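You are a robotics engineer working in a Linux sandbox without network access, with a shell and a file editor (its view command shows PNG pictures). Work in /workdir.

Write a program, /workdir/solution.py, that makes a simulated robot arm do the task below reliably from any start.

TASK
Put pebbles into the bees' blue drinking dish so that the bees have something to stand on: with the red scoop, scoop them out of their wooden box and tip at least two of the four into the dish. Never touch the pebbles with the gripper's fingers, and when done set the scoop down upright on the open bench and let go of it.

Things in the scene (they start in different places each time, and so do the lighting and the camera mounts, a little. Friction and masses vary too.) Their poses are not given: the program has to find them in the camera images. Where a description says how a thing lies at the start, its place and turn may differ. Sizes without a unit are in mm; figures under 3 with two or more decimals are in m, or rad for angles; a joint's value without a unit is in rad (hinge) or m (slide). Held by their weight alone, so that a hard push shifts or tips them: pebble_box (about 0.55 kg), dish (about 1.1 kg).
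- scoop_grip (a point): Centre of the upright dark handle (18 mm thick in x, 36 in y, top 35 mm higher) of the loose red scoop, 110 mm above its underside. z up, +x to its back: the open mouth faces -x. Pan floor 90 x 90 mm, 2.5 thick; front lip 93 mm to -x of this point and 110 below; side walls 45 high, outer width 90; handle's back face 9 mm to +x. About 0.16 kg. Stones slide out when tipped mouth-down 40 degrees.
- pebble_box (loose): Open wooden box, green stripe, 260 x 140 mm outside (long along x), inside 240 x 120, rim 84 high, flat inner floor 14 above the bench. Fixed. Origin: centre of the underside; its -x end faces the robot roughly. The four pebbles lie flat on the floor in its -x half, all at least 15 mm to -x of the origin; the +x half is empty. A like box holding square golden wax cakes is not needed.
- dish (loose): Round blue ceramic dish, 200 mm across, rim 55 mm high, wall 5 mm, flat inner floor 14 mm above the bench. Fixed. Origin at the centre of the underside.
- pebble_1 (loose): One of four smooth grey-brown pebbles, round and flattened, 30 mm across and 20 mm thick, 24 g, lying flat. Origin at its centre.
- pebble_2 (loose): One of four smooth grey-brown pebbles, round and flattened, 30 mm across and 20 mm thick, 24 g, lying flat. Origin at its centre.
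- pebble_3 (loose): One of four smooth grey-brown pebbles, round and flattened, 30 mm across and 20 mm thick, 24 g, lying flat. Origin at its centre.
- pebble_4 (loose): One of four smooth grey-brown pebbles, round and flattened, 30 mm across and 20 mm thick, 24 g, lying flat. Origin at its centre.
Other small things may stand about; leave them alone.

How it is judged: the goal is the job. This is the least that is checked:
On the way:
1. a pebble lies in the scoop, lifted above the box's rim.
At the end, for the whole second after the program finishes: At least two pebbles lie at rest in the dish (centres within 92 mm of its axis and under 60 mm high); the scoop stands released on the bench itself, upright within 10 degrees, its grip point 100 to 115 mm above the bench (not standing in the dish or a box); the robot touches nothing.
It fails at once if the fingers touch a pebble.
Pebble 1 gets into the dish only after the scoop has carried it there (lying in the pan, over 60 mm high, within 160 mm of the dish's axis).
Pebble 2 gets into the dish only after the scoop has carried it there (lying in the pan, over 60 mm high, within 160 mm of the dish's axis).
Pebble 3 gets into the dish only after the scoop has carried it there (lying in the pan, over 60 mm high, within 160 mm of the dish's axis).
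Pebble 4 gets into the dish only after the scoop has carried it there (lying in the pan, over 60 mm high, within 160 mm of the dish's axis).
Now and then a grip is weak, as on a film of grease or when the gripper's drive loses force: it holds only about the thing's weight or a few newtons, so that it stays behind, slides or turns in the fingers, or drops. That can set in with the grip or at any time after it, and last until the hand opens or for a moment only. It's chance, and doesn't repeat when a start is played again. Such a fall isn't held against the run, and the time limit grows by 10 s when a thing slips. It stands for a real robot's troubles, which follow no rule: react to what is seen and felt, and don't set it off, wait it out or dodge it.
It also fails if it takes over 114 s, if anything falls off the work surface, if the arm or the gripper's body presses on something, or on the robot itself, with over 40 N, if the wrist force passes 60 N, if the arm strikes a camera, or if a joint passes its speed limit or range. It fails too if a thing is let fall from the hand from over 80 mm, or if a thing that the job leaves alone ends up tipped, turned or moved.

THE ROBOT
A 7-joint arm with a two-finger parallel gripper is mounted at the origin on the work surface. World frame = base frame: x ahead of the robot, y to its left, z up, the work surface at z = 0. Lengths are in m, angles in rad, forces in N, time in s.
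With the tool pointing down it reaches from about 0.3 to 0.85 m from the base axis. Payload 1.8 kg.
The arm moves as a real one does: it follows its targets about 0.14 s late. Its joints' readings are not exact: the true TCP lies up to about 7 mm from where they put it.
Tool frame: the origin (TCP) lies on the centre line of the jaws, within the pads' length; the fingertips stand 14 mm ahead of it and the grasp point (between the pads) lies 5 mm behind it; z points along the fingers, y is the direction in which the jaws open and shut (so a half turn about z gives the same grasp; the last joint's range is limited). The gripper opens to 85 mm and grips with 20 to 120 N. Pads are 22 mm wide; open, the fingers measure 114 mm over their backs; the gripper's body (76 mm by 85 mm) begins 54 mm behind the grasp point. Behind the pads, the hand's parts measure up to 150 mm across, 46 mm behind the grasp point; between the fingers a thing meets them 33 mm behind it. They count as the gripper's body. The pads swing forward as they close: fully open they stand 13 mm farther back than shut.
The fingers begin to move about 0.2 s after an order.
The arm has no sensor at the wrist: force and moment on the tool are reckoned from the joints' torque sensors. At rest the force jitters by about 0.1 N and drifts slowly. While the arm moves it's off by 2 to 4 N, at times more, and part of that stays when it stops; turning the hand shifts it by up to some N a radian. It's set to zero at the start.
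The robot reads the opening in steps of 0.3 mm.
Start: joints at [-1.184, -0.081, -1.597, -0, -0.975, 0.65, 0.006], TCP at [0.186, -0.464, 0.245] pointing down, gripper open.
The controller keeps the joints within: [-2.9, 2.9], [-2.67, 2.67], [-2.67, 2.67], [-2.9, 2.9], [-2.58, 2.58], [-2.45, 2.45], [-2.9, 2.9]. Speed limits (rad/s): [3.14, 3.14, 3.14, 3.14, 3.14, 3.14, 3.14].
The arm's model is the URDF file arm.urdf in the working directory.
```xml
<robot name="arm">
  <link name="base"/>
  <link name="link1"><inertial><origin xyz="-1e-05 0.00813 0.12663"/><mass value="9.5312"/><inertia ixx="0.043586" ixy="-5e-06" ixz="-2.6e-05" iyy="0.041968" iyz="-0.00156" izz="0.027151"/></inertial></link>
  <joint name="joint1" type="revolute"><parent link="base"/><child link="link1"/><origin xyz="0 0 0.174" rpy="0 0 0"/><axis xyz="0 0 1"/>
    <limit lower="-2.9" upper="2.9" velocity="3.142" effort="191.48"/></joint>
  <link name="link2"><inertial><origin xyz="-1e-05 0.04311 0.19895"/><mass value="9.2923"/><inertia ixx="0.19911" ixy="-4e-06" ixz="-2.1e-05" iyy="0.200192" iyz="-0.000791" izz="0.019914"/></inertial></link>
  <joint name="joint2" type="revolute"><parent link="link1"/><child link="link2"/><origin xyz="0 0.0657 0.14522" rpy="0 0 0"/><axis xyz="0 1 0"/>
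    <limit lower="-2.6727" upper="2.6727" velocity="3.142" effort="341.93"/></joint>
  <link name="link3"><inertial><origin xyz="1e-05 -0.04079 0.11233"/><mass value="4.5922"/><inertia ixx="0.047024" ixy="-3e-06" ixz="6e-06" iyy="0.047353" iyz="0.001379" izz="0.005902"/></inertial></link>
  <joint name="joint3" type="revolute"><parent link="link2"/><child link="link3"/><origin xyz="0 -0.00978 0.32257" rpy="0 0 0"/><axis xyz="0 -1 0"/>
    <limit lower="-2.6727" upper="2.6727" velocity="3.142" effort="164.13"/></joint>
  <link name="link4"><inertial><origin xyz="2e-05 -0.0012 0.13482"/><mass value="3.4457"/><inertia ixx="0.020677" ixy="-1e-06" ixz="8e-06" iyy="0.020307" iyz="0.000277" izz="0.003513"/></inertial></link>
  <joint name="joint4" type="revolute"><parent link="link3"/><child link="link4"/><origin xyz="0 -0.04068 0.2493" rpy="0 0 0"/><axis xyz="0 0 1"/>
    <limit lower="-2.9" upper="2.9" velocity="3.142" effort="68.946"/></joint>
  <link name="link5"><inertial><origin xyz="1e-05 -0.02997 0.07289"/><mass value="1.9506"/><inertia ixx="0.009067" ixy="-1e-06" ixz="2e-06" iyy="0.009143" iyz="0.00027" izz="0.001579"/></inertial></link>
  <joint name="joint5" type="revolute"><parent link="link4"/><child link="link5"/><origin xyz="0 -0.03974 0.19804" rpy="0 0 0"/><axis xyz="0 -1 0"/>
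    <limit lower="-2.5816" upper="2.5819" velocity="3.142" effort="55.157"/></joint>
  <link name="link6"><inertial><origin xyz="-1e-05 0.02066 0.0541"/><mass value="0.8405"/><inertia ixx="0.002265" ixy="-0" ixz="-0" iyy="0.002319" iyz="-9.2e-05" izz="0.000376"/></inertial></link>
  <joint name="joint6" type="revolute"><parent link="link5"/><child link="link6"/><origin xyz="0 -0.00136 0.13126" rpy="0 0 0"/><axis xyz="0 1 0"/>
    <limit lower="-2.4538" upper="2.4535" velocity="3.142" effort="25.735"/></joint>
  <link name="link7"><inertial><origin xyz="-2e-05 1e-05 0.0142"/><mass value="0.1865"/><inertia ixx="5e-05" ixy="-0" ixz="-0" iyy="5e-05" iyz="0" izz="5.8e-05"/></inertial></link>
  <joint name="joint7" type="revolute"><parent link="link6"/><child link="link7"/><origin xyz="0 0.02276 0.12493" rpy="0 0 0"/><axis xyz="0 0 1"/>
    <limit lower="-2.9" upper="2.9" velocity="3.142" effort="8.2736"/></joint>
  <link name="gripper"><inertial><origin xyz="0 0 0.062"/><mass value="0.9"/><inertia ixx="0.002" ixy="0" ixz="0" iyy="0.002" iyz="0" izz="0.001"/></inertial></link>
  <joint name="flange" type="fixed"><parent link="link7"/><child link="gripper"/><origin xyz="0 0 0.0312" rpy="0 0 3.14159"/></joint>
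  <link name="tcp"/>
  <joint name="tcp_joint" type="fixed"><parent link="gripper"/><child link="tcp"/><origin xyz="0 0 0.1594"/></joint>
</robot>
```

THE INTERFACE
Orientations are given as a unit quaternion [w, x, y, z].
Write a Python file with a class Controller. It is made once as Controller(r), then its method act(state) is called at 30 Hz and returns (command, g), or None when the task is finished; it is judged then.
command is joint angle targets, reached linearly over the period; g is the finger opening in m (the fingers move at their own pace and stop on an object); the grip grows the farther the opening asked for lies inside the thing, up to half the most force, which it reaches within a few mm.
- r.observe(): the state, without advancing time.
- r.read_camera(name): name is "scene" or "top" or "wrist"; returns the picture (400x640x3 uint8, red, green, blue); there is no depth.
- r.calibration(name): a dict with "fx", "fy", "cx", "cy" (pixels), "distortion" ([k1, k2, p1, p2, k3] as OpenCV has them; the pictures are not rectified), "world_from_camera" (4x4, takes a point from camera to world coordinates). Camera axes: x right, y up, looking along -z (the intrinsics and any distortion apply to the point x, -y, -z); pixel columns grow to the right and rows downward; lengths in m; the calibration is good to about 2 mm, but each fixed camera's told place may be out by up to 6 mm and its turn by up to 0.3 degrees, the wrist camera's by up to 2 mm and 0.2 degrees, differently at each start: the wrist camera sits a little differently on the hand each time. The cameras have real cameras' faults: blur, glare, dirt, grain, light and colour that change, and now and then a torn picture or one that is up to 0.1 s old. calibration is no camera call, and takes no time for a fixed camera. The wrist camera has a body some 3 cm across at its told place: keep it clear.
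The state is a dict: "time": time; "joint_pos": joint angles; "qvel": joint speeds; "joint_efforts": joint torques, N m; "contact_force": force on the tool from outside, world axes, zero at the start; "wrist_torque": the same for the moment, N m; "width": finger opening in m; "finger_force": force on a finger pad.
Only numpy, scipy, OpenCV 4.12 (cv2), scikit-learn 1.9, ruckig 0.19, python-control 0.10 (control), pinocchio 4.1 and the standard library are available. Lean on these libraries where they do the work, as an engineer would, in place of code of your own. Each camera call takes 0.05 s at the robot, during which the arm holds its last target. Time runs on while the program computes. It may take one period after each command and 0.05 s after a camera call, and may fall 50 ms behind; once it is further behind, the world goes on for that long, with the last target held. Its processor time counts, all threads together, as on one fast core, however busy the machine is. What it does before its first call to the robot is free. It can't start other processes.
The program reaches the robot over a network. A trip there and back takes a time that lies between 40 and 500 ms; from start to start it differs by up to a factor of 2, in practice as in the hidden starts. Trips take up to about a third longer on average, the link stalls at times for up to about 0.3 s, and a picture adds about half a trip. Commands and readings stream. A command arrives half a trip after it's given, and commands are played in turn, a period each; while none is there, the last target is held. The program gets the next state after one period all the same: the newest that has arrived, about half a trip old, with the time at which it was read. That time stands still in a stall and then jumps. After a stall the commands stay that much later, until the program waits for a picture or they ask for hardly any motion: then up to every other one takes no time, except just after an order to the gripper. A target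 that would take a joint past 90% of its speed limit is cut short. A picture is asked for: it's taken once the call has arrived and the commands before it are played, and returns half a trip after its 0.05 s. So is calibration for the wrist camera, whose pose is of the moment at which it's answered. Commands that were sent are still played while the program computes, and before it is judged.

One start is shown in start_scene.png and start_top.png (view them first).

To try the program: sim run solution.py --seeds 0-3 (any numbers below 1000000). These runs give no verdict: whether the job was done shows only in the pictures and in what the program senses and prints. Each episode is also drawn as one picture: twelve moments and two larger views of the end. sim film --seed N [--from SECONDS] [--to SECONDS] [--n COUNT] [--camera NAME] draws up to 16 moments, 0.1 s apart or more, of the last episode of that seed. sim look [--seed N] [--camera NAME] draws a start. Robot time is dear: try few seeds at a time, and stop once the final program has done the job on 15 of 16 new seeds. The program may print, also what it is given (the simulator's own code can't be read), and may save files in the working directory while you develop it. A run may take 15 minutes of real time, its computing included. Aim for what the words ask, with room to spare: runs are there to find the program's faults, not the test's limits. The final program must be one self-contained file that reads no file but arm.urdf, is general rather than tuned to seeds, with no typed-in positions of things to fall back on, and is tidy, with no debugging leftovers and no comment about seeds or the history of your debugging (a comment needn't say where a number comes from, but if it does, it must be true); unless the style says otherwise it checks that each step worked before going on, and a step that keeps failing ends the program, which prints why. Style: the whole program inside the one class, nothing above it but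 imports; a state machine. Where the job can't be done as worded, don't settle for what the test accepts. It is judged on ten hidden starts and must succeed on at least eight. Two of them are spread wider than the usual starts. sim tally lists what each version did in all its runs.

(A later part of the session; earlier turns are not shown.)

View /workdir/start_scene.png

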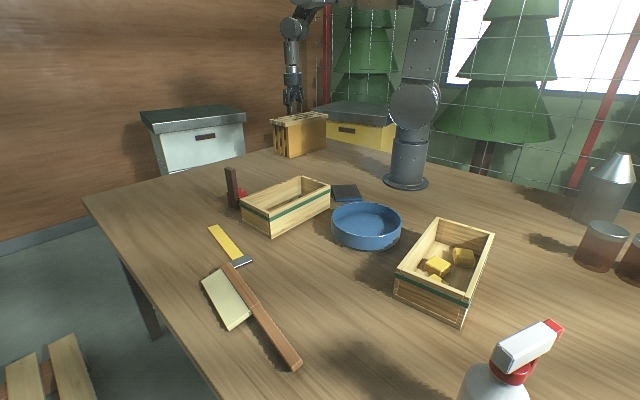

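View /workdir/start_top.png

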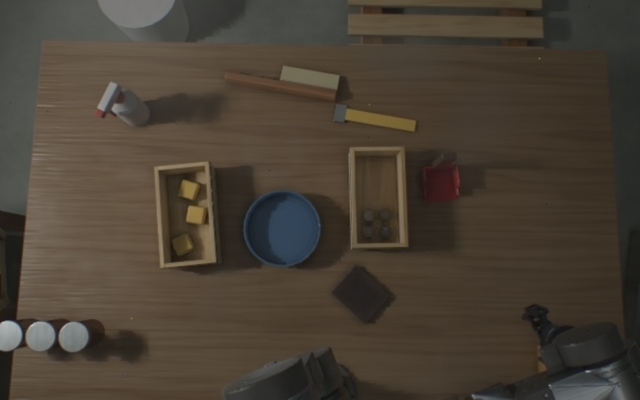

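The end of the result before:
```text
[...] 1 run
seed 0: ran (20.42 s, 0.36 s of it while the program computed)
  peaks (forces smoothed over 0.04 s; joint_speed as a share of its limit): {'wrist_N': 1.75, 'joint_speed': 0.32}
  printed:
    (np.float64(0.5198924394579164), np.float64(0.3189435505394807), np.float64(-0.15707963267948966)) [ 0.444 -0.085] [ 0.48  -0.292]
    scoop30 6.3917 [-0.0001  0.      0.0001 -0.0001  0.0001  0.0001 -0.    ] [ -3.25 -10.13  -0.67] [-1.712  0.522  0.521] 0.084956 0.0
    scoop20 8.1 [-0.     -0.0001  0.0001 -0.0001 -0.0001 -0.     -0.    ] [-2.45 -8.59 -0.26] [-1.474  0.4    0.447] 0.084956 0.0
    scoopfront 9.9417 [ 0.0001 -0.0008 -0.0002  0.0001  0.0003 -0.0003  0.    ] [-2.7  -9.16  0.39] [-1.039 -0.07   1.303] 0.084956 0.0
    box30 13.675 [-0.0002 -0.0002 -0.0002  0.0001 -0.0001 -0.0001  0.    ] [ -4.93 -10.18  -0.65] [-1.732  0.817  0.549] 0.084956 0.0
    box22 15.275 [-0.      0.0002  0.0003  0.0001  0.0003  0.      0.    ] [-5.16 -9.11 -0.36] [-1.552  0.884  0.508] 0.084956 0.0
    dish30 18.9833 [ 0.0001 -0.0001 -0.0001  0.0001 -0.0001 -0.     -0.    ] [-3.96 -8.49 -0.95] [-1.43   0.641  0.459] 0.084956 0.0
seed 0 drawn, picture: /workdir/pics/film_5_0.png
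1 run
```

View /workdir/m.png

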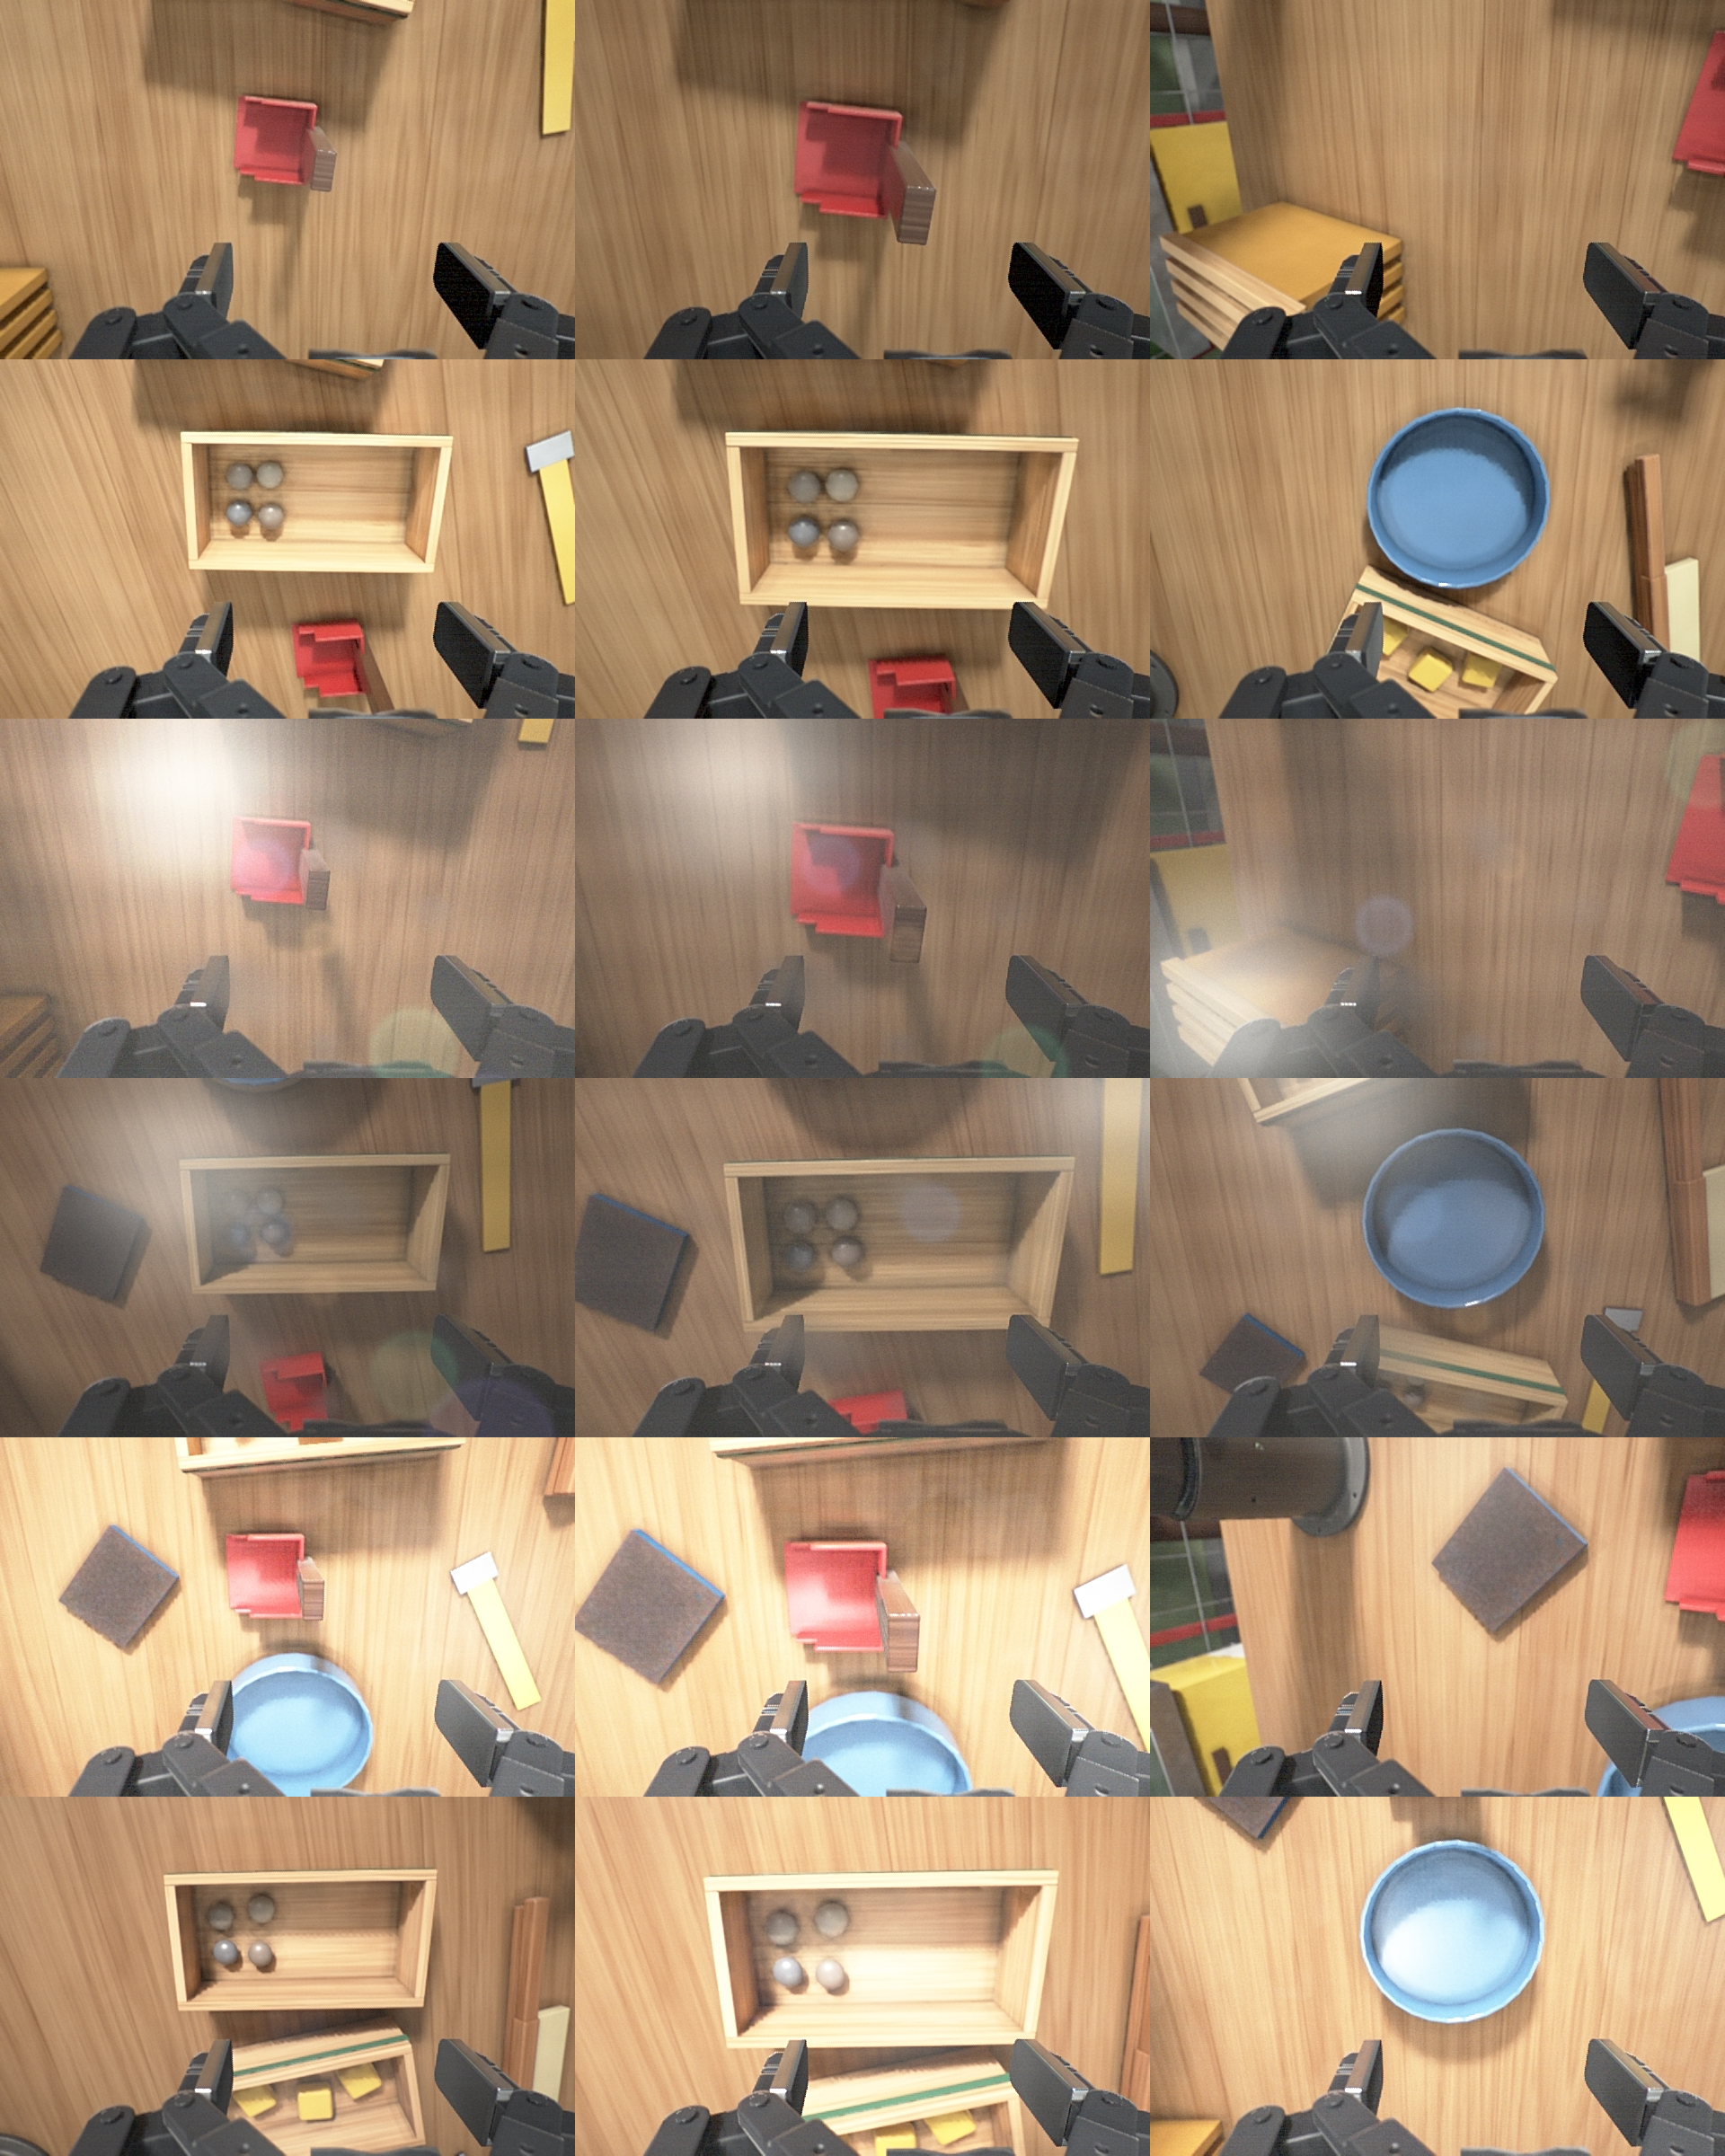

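```bash
cd /workdir; python -c "
import pickle,glob,cv2,numpy as np
rows=[]
for f in sorted(glob.glob('data/e1*')):
    P=pickle.load(open(f,'rb'))['pics']; rows.append(cv2.resize(P['scoop20'][0][90:290,220:420,::-1],None,fx=4,fy=4,interpolation=cv2.INTER_CUBIC))
P=pickle.load(open(sorted(glob.glob('data/e1*'))[0],'rb'))['pics']
rows.append(cv2.resize(P['box30'][0][280:380,315:415,::-1],None,fx=8,fy=8,interpolation=cv2.INTER_CUBIC))
cv2.imwrite('m.png',np.vstack([np.hstack(rows[:2]),np.hstack(rows[2:])]))"
```

View /workdir/m.png

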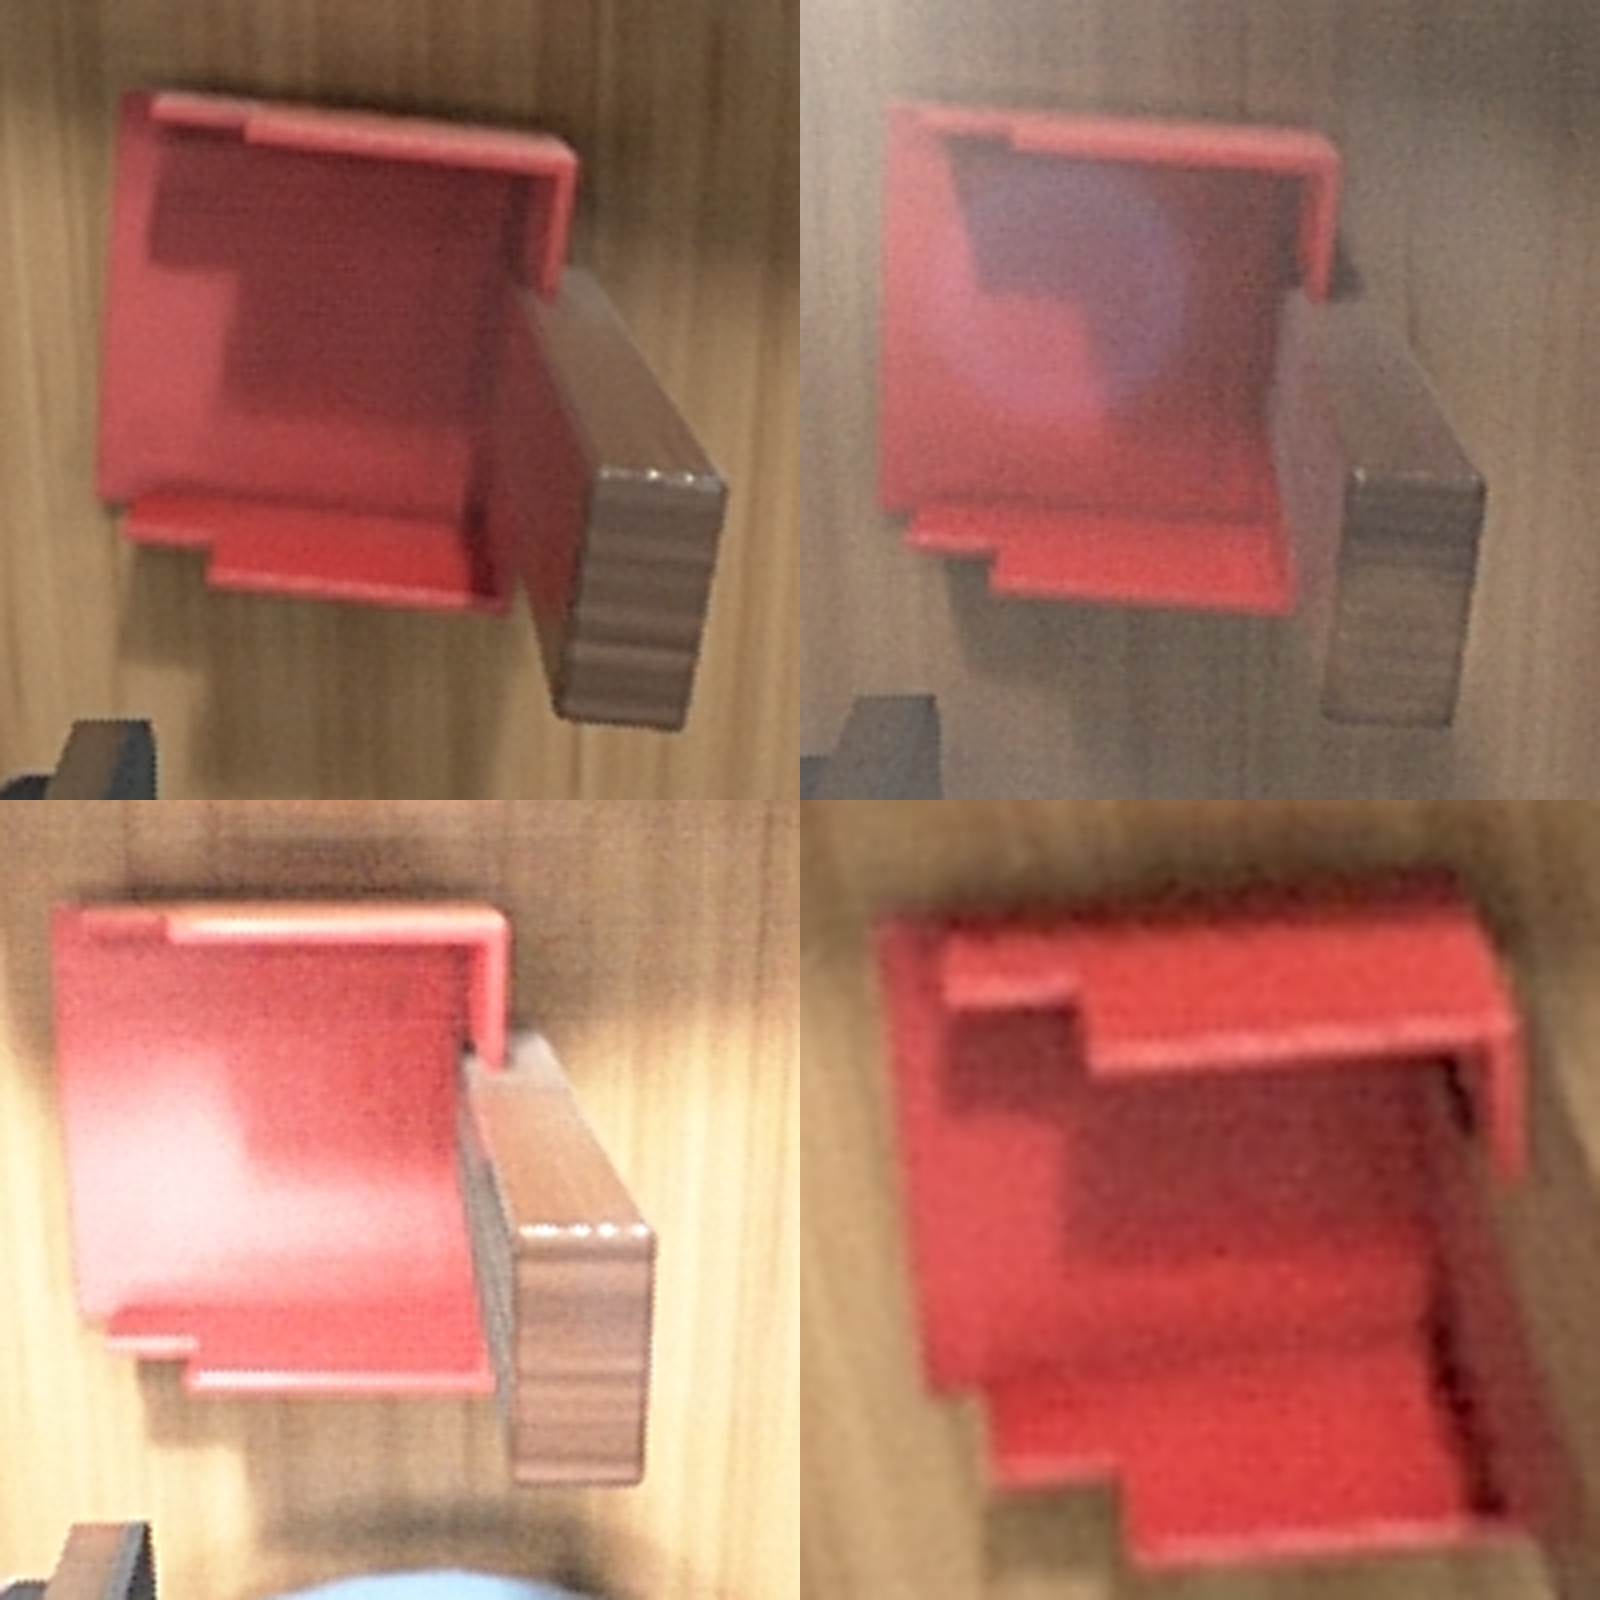

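```bash
cd /workdir; cat > solution.py <<'E'
import cv2
import numpy as np
import pinocchio as pin
from scipy.optimize import least_squares
from scipy.spatial.transform import Rotation


class Controller:
    DT = 1 / 30
    # Solids as (low corner, high corner). The scoop's frame lies on its underside, below the grip point.
    PAN = (((-.093, -.045, 0), (0, .045, .0025)),
           ((-.086, -.045, 0), (-.066, -.042, .024)), ((-.086, .042, 0), (-.066, .045, .024)),
           ((-.066, -.045, 0), (0, -.042, .045)), ((-.066, .042, 0), (0, .045, .045)),
           ((-.003, -.045, 0), (0, .045, .045)))
    HANDLE = ((-.009, -.018, .01), (.009, .018, .145))

    @staticmethod
    def pose(x=0., y=0., z=0., yaw=0., tip=0.):
        T = np.eye(4)
        T[:3, :3] = Rotation.from_euler('ZY', [yaw, -tip]).as_matrix()
        T[:3, 3] = x, y, z
        return T

    @staticmethod
    def apply(T, points):
        return np.asarray(points) @ T[:3, :3].T + T[:3, 3]

    @staticmethod
    def project(view, points):
        T = view['world_from_camera']
        p = (points - T[:3, 3]) @ T[:3, :3] * [1, -1, -1]
        x, y = p[..., 0] / p[..., 2], p[..., 1] / p[..., 2]
        k1, k2, p1, p2, k3 = view['distortion']
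        r2 = x * x + y * y
        gain = 1 + r2 * (k1 + r2 * (k2 + r2 * k3))
        u = x * gain + 2 * p1 * x * y + p2 * (r2 + 2 * x * x)
        v = y * gain + 2 * p2 * x * y + p1 * (r2 + 2 * y * y)
        return np.stack([u * view['fx'] + view['cx'], v * view['fy'] + view['cy']], -1)

    @staticmethod
    def sample(image, pixels):
        return cv2.remap(image, pixels.astype(np.float32), None, cv2.INTER_LINEAR, borderMode=cv2.BORDER_REPLICATE)

    @staticmethod
    def corners(solid):
        return np.array([[solid[i][0], solid[j][1], solid[k][2]] for i in (0, 1) for j in (0, 1) for k in (0, 1)])

    def silhouette(self, view, T, solids):
        mask = np.zeros(view['image'].shape[:2], np.uint8)
        for solid in solids:
            pixels = self.project(view, self.apply(T, self.corners(solid)))
            cv2.fillConvexPoly(mask, cv2.convexHull(np.int32(pixels * 16)), 1, shift=4)
        return mask

    @staticmethod
    def redness(image):
        r, g, b = cv2.split(cv2.GaussianBlur(image.astype(np.float32), (0, 0), .8) + 10)
        return np.log(r * np.minimum(r, b) ** .7 / g ** 1.7)

    @staticmethod
    def brightness(image):
        return np.log(cv2.GaussianBlur(image.astype(np.float32), (0, 0), .7).sum(2) + 30)

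    @staticmethod
    def along(segments, step):
        points, tangents = [], []
        for a, b in np.array(segments, float):
            length = np.linalg.norm(b - a)
            n = max(1, int(length / step))
            points += [a + (b - a) * (i + .5) / n for i in range(n)]
            tangents += [(b - a) / length] * n
        return np.array(points), np.array(tangents)

    def normals(self, view, T, points, tangents):
        pixels = self.project(view, self.apply(T, points))
        t = self.project(view, self.apply(T, points + tangents * .001)) - pixels
        t /= np.linalg.norm(t, axis=1, keepdims=True) + 1e-9
        return pixels, t[:, ::-1] * [1, -1]

    def pan_outline(self, view, T, hidden=None):
        segments = [(c[i], c[i | bit]) for c in map(self.corners, self.PAN)
                    for bit in (1, 2, 4) for i in range(8) if not i & bit]
        points, tangents = self.along(segments, .004)
        pixels, n = self.normals(view, T, points, tangents)
        mask = self.silhouette(view, T, self.PAN).astype(np.float32)
        left, right = self.sample(mask, np.stack([pixels + 2 * n, pixels - 2 * n]))
        cover = self.silhouette(view, T, [self.HANDLE])
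        if hidden is not None:
            cover |= hidden
        cover = cv2.dilate(cover, np.ones((9, 9), np.uint8), borderValue=1)
        keep = (abs(left - right) > .8) & (self.sample(cover, pixels[None])[0] == 0)
        return points[keep], (tangents * np.sign(left - right)[:, None])[keep]

    def fit_edges(self, view, feature, outline, T, slack, reach, contrast):
        prior, slack = T, np.array(slack, float)
        free = slack > 0

        def placed(x):
            twist = np.zeros(6)
            twist[free] = x * slack[free]
            return prior @ pin.exp6(twist).homogeneous

        x = np.zeros(free.sum())
        for span in reach:
            points, tangents = outline(T)
            if len(points) < 12:
                return T, 0.
            pixels, n = self.normals(view, T, points, tangents)
            steps = np.arange(-span - 1, span + 1.1, .25)
            lines = pixels[:, None] + steps[:, None] * n[:, None]
            profile = np.mean([self.sample(feature, lines + k * n[:, None, ::-1] * [1, -1]) for k in (-2, -1, 0, 1, 2)], 0)
            rise = profile[:, 8:] - profile[:, :-8]
            best = (rise * np.exp(-.5 * (steps[4:-4] / span) ** 2)).argmax(1)
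            seen = pixels + steps[4:-4][best, None] * n
            weight = np.clip(rise[np.arange(len(best)), best] / contrast, 0, 1)

            def misses(x):
                return ((self.project(view, self.apply(placed(x), points)) - seen) * n).sum(1)

            x = least_squares(lambda x: np.r_[weight * misses(x), .3 * x], x, loss='cauchy',
                              f_scale=max(.5, span / 6), max_nfev=8).x
            T = placed(x)
        return T, np.mean((abs(misses(x)) < 1.5) & (weight > .4))

    def rim_outline(self, T):
        loop = np.array([(1, 1), (-1, 1), (-1, -1), (1, -1), (1, 1)])
        outer = np.c_[loop * (.13, .07), np.full(5, .084)]
        inner = np.c_[loop[::-1] * (.12, .06), np.full(5, .084)]
        return self.along([*zip(outer, outer[1:]), *zip(inner, inner[1:])], .008)
E
cat > dev/t1.py <<'E'
import sys; sys.path.insert(0,'.')
from solution import *
import pickle,glob,time
np.set_printoptions(precision=4,suppress=True)
c=Controller.__new__(Controller); ims=[]
def draw(v,T,pts,f=None,k=4,ctr=None,h=90):
    im=v['image'][...,::-1] if f is None else cv2.cvtColor(np.uint8(np.clip(f*300+80,0,255)),cv2.COLOR_GRAY2BGR)
    px=c.project(v,c.apply(T,pts)); o=(px.mean(0)-h).astype(int).clip(0)
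    im=cv2.resize(im[o[1]:o[1]+2*h,o[0]:o[0]+2*h],(2*h*k,2*h*k),interpolation=cv2.INTER_CUBIC)
    for p in px: cv2.circle(im,tuple(((p-o+.5)*k).astype(int)),1,(0,255,0),-1)
    return im
for f in sorted(glob.glob('data/e1*')):
    P=pickle.load(open(f,'rb'))['pics']; box,sc,dish=P['est']; row=[]
    for k in ('scoop30','scoop20'):
        v=dict(P[k][1],image=P[k][0]); T=c.pose(sc[0]+.045,sc[1]); t=time.process_time(); red=c.redness(v['image'])
        T,q=c.fit_edges(v,red,lambda T:c.pan_outline(v,T),T,[.02,.02,0,0,0,.4],(20,14,8,4,3),.1)
        print(k,T[:3,3],np.arctan2(T[1,0],T[0,0]),q,time.process_time()-t)
        T2,q=c.fit_edges(v,red,lambda T:c.pan_outline(v,T),T,[.02,.02,.02,0,0,.4],(4,3),.1); print('   z',T2[:3,3],q)
    H=c.corners(c.HANDLE); hp=c.along([(H[i],H[i|b]) for b in (1,2,4) for i in range(8) if not i&b],.004)[0]
    ims.append(np.hstack([draw(v,T,np.vstack([c.pan_outline(v,T)[0],hp]),h=100,k=3),draw(v,T,c.pan_outline(v,T)[0],red,h=100,k=3)]))
    for k in ('box30','box22'):
        v=dict(P[k][1],image=P[k][0]); T=c.pose(box[0],box[1],0,box[2])
        T,q=c.fit_edges(v,c.brightness(v['image']),c.rim_outline,T,[.02,.02,0,0,0,.1],(20,14,8,4,3),.1)
        print(k,box,T[:3,3],np.arctan2(T[1,0],T[0,0]),q)
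        T2,q=c.fit_edges(v,c.brightness(v['image']),c.rim_outline,T,[.02,.02,.02,0,0,.1],(4,3),.1);print('   z',T2[:3,3],q)
        T3,q=c.fit_edges(v,c.brightness(v['image']),c.rim_outline,T,[.02,.02,.02,.05,.05,.1],(4,3),.1);print('   6',T3[:3,3],T3[:3,2],q)
    ims[-1]=np.hstack([ims[-1],cv2.resize(draw(v,T2,c.rim_outline(T)[0],h=200,k=2),(600,600))])
cv2.imwrite('m.png',np.vstack(ims))
E
python dev/t1.py
```

View /workdir/m.png

```text
scoop30 [ 0.5151 -0.3946  0.    ] -0.11281731723617741 0.7934782608695652 0.21685794699999983
   z [ 0.5141 -0.3942 -0.0108] 0.9222222222222223
scoop20 [ 0.5139 -0.3934  0.    ] -0.10641538579237841 0.7650273224043715 0.1764583169999998
   z [ 0.5124 -0.3943 -0.0109] 0.8461538461538461
box30 (np.float64(0.4749349474069984), np.float64(-0.15910732552208226), np.float64(-0.20943951023931956)) [ 0.4871 -0.1572  0.    ] -0.22505621399039935 0.824468085106383
   z [ 0.4871 -0.157   0.0014] 0.8351063829787234
   6 [ 0.4871 -0.1576  0.0012] [-0.0024  0.0082  1.    ] 0.8404255319148937
box22 (np.float64(0.4749349474069984), np.float64(-0.15910732552208226), np.float64(-0.20943951023931956)) [ 0.4862 -0.1571  0.    ] -0.22636983133069738 0.8723404255319149
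   z [ 0.4862 -0.157   0.0009] 0.8723404255319149
   6 [ 0.4863 -0.1572  0.0008] [-0.0033  0.0031  1.    ] 0.8723404255319149
scoop30 [ 0.5066 -0.3771  0.    ] -0.07526251543107051 0.7252747252747253 0.17218913699999971
   z [ 0.5058 -0.3779 -0.01  ] 0.8913043478260869
scoop20 [ 0.506  -0.3725  0.    ] -0.06591171574332351 0.8166666666666667 0.1546933789999998
   z [ 0.5062 -0.3723  0.0012] 0.8277777777777777
box30 (np.float64(0.5297000679828204), np.float64(-0.12993809557296349), np.float64(-0.2617993877991494)) [ 0.5402 -0.1315  0.    ] -0.24328093070091283 0.8351063829787234
   z [ 0.5402 -0.1315  0.    ] 0.8297872340425532
   6 [ 0.5407 -0.1321 -0.0005] [-0.0149  0.008   0.9999] 0.824468085106383
box22 (np.float64(0.5297000679828204), np.float64(-0.12993809557296349), np.float64(-0.2617993877991494)) [ 0.5399 -0.1324  0.    ] -0.2434281901096591 0.8351063829787234
   z [ 0.54   -0.1324  0.0007] 0.8297872340425532
   6 [ 0.5405 -0.1327  0.0002] [-0.0172  0.0054  0.9998] 0.8404255319148937
scoop30 [ 0.4934 -0.0874  0.    ] -0.005153772661280857 0.7158469945355191 0.1867108799999997
   z [ 0.4933 -0.0876 -0.0015] 0.7344632768361582
scoop20 [ 0.4926 -0.0891  0.    ] -0.006482144726928523 0.6704545454545454 0.15447204800000058
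   z [ 0.4897 -0.091  -0.0141] 0.7569060773480663
box30 (np.float64(0.5198924394579164), np.float64(0.3189435505394807), np.float64(-0.15707963267948966)) [0.5176 0.3236 0.    ] -0.13807405810692283 1.0
   z [0.5177 0.3237 0.0018] 1.0
   6 [0.5178 0.3233 0.0017] [-0.0041  0.0061  1.    ] 1.0
box22 (np.float64(0.5198924394579164), np.float64(0.3189435505394807), np.float64(-0.15707963267948966)) [0.5171 0.3228 0.    ] -0.1384935594436167 0.8085106382978723
   z [0.5173 0.3229 0.0018] 0.8723404255319149
   6 [0.5175 0.3229 0.0017] [-0.0068  0.0005  1.    ] 0.8723404255319149
```

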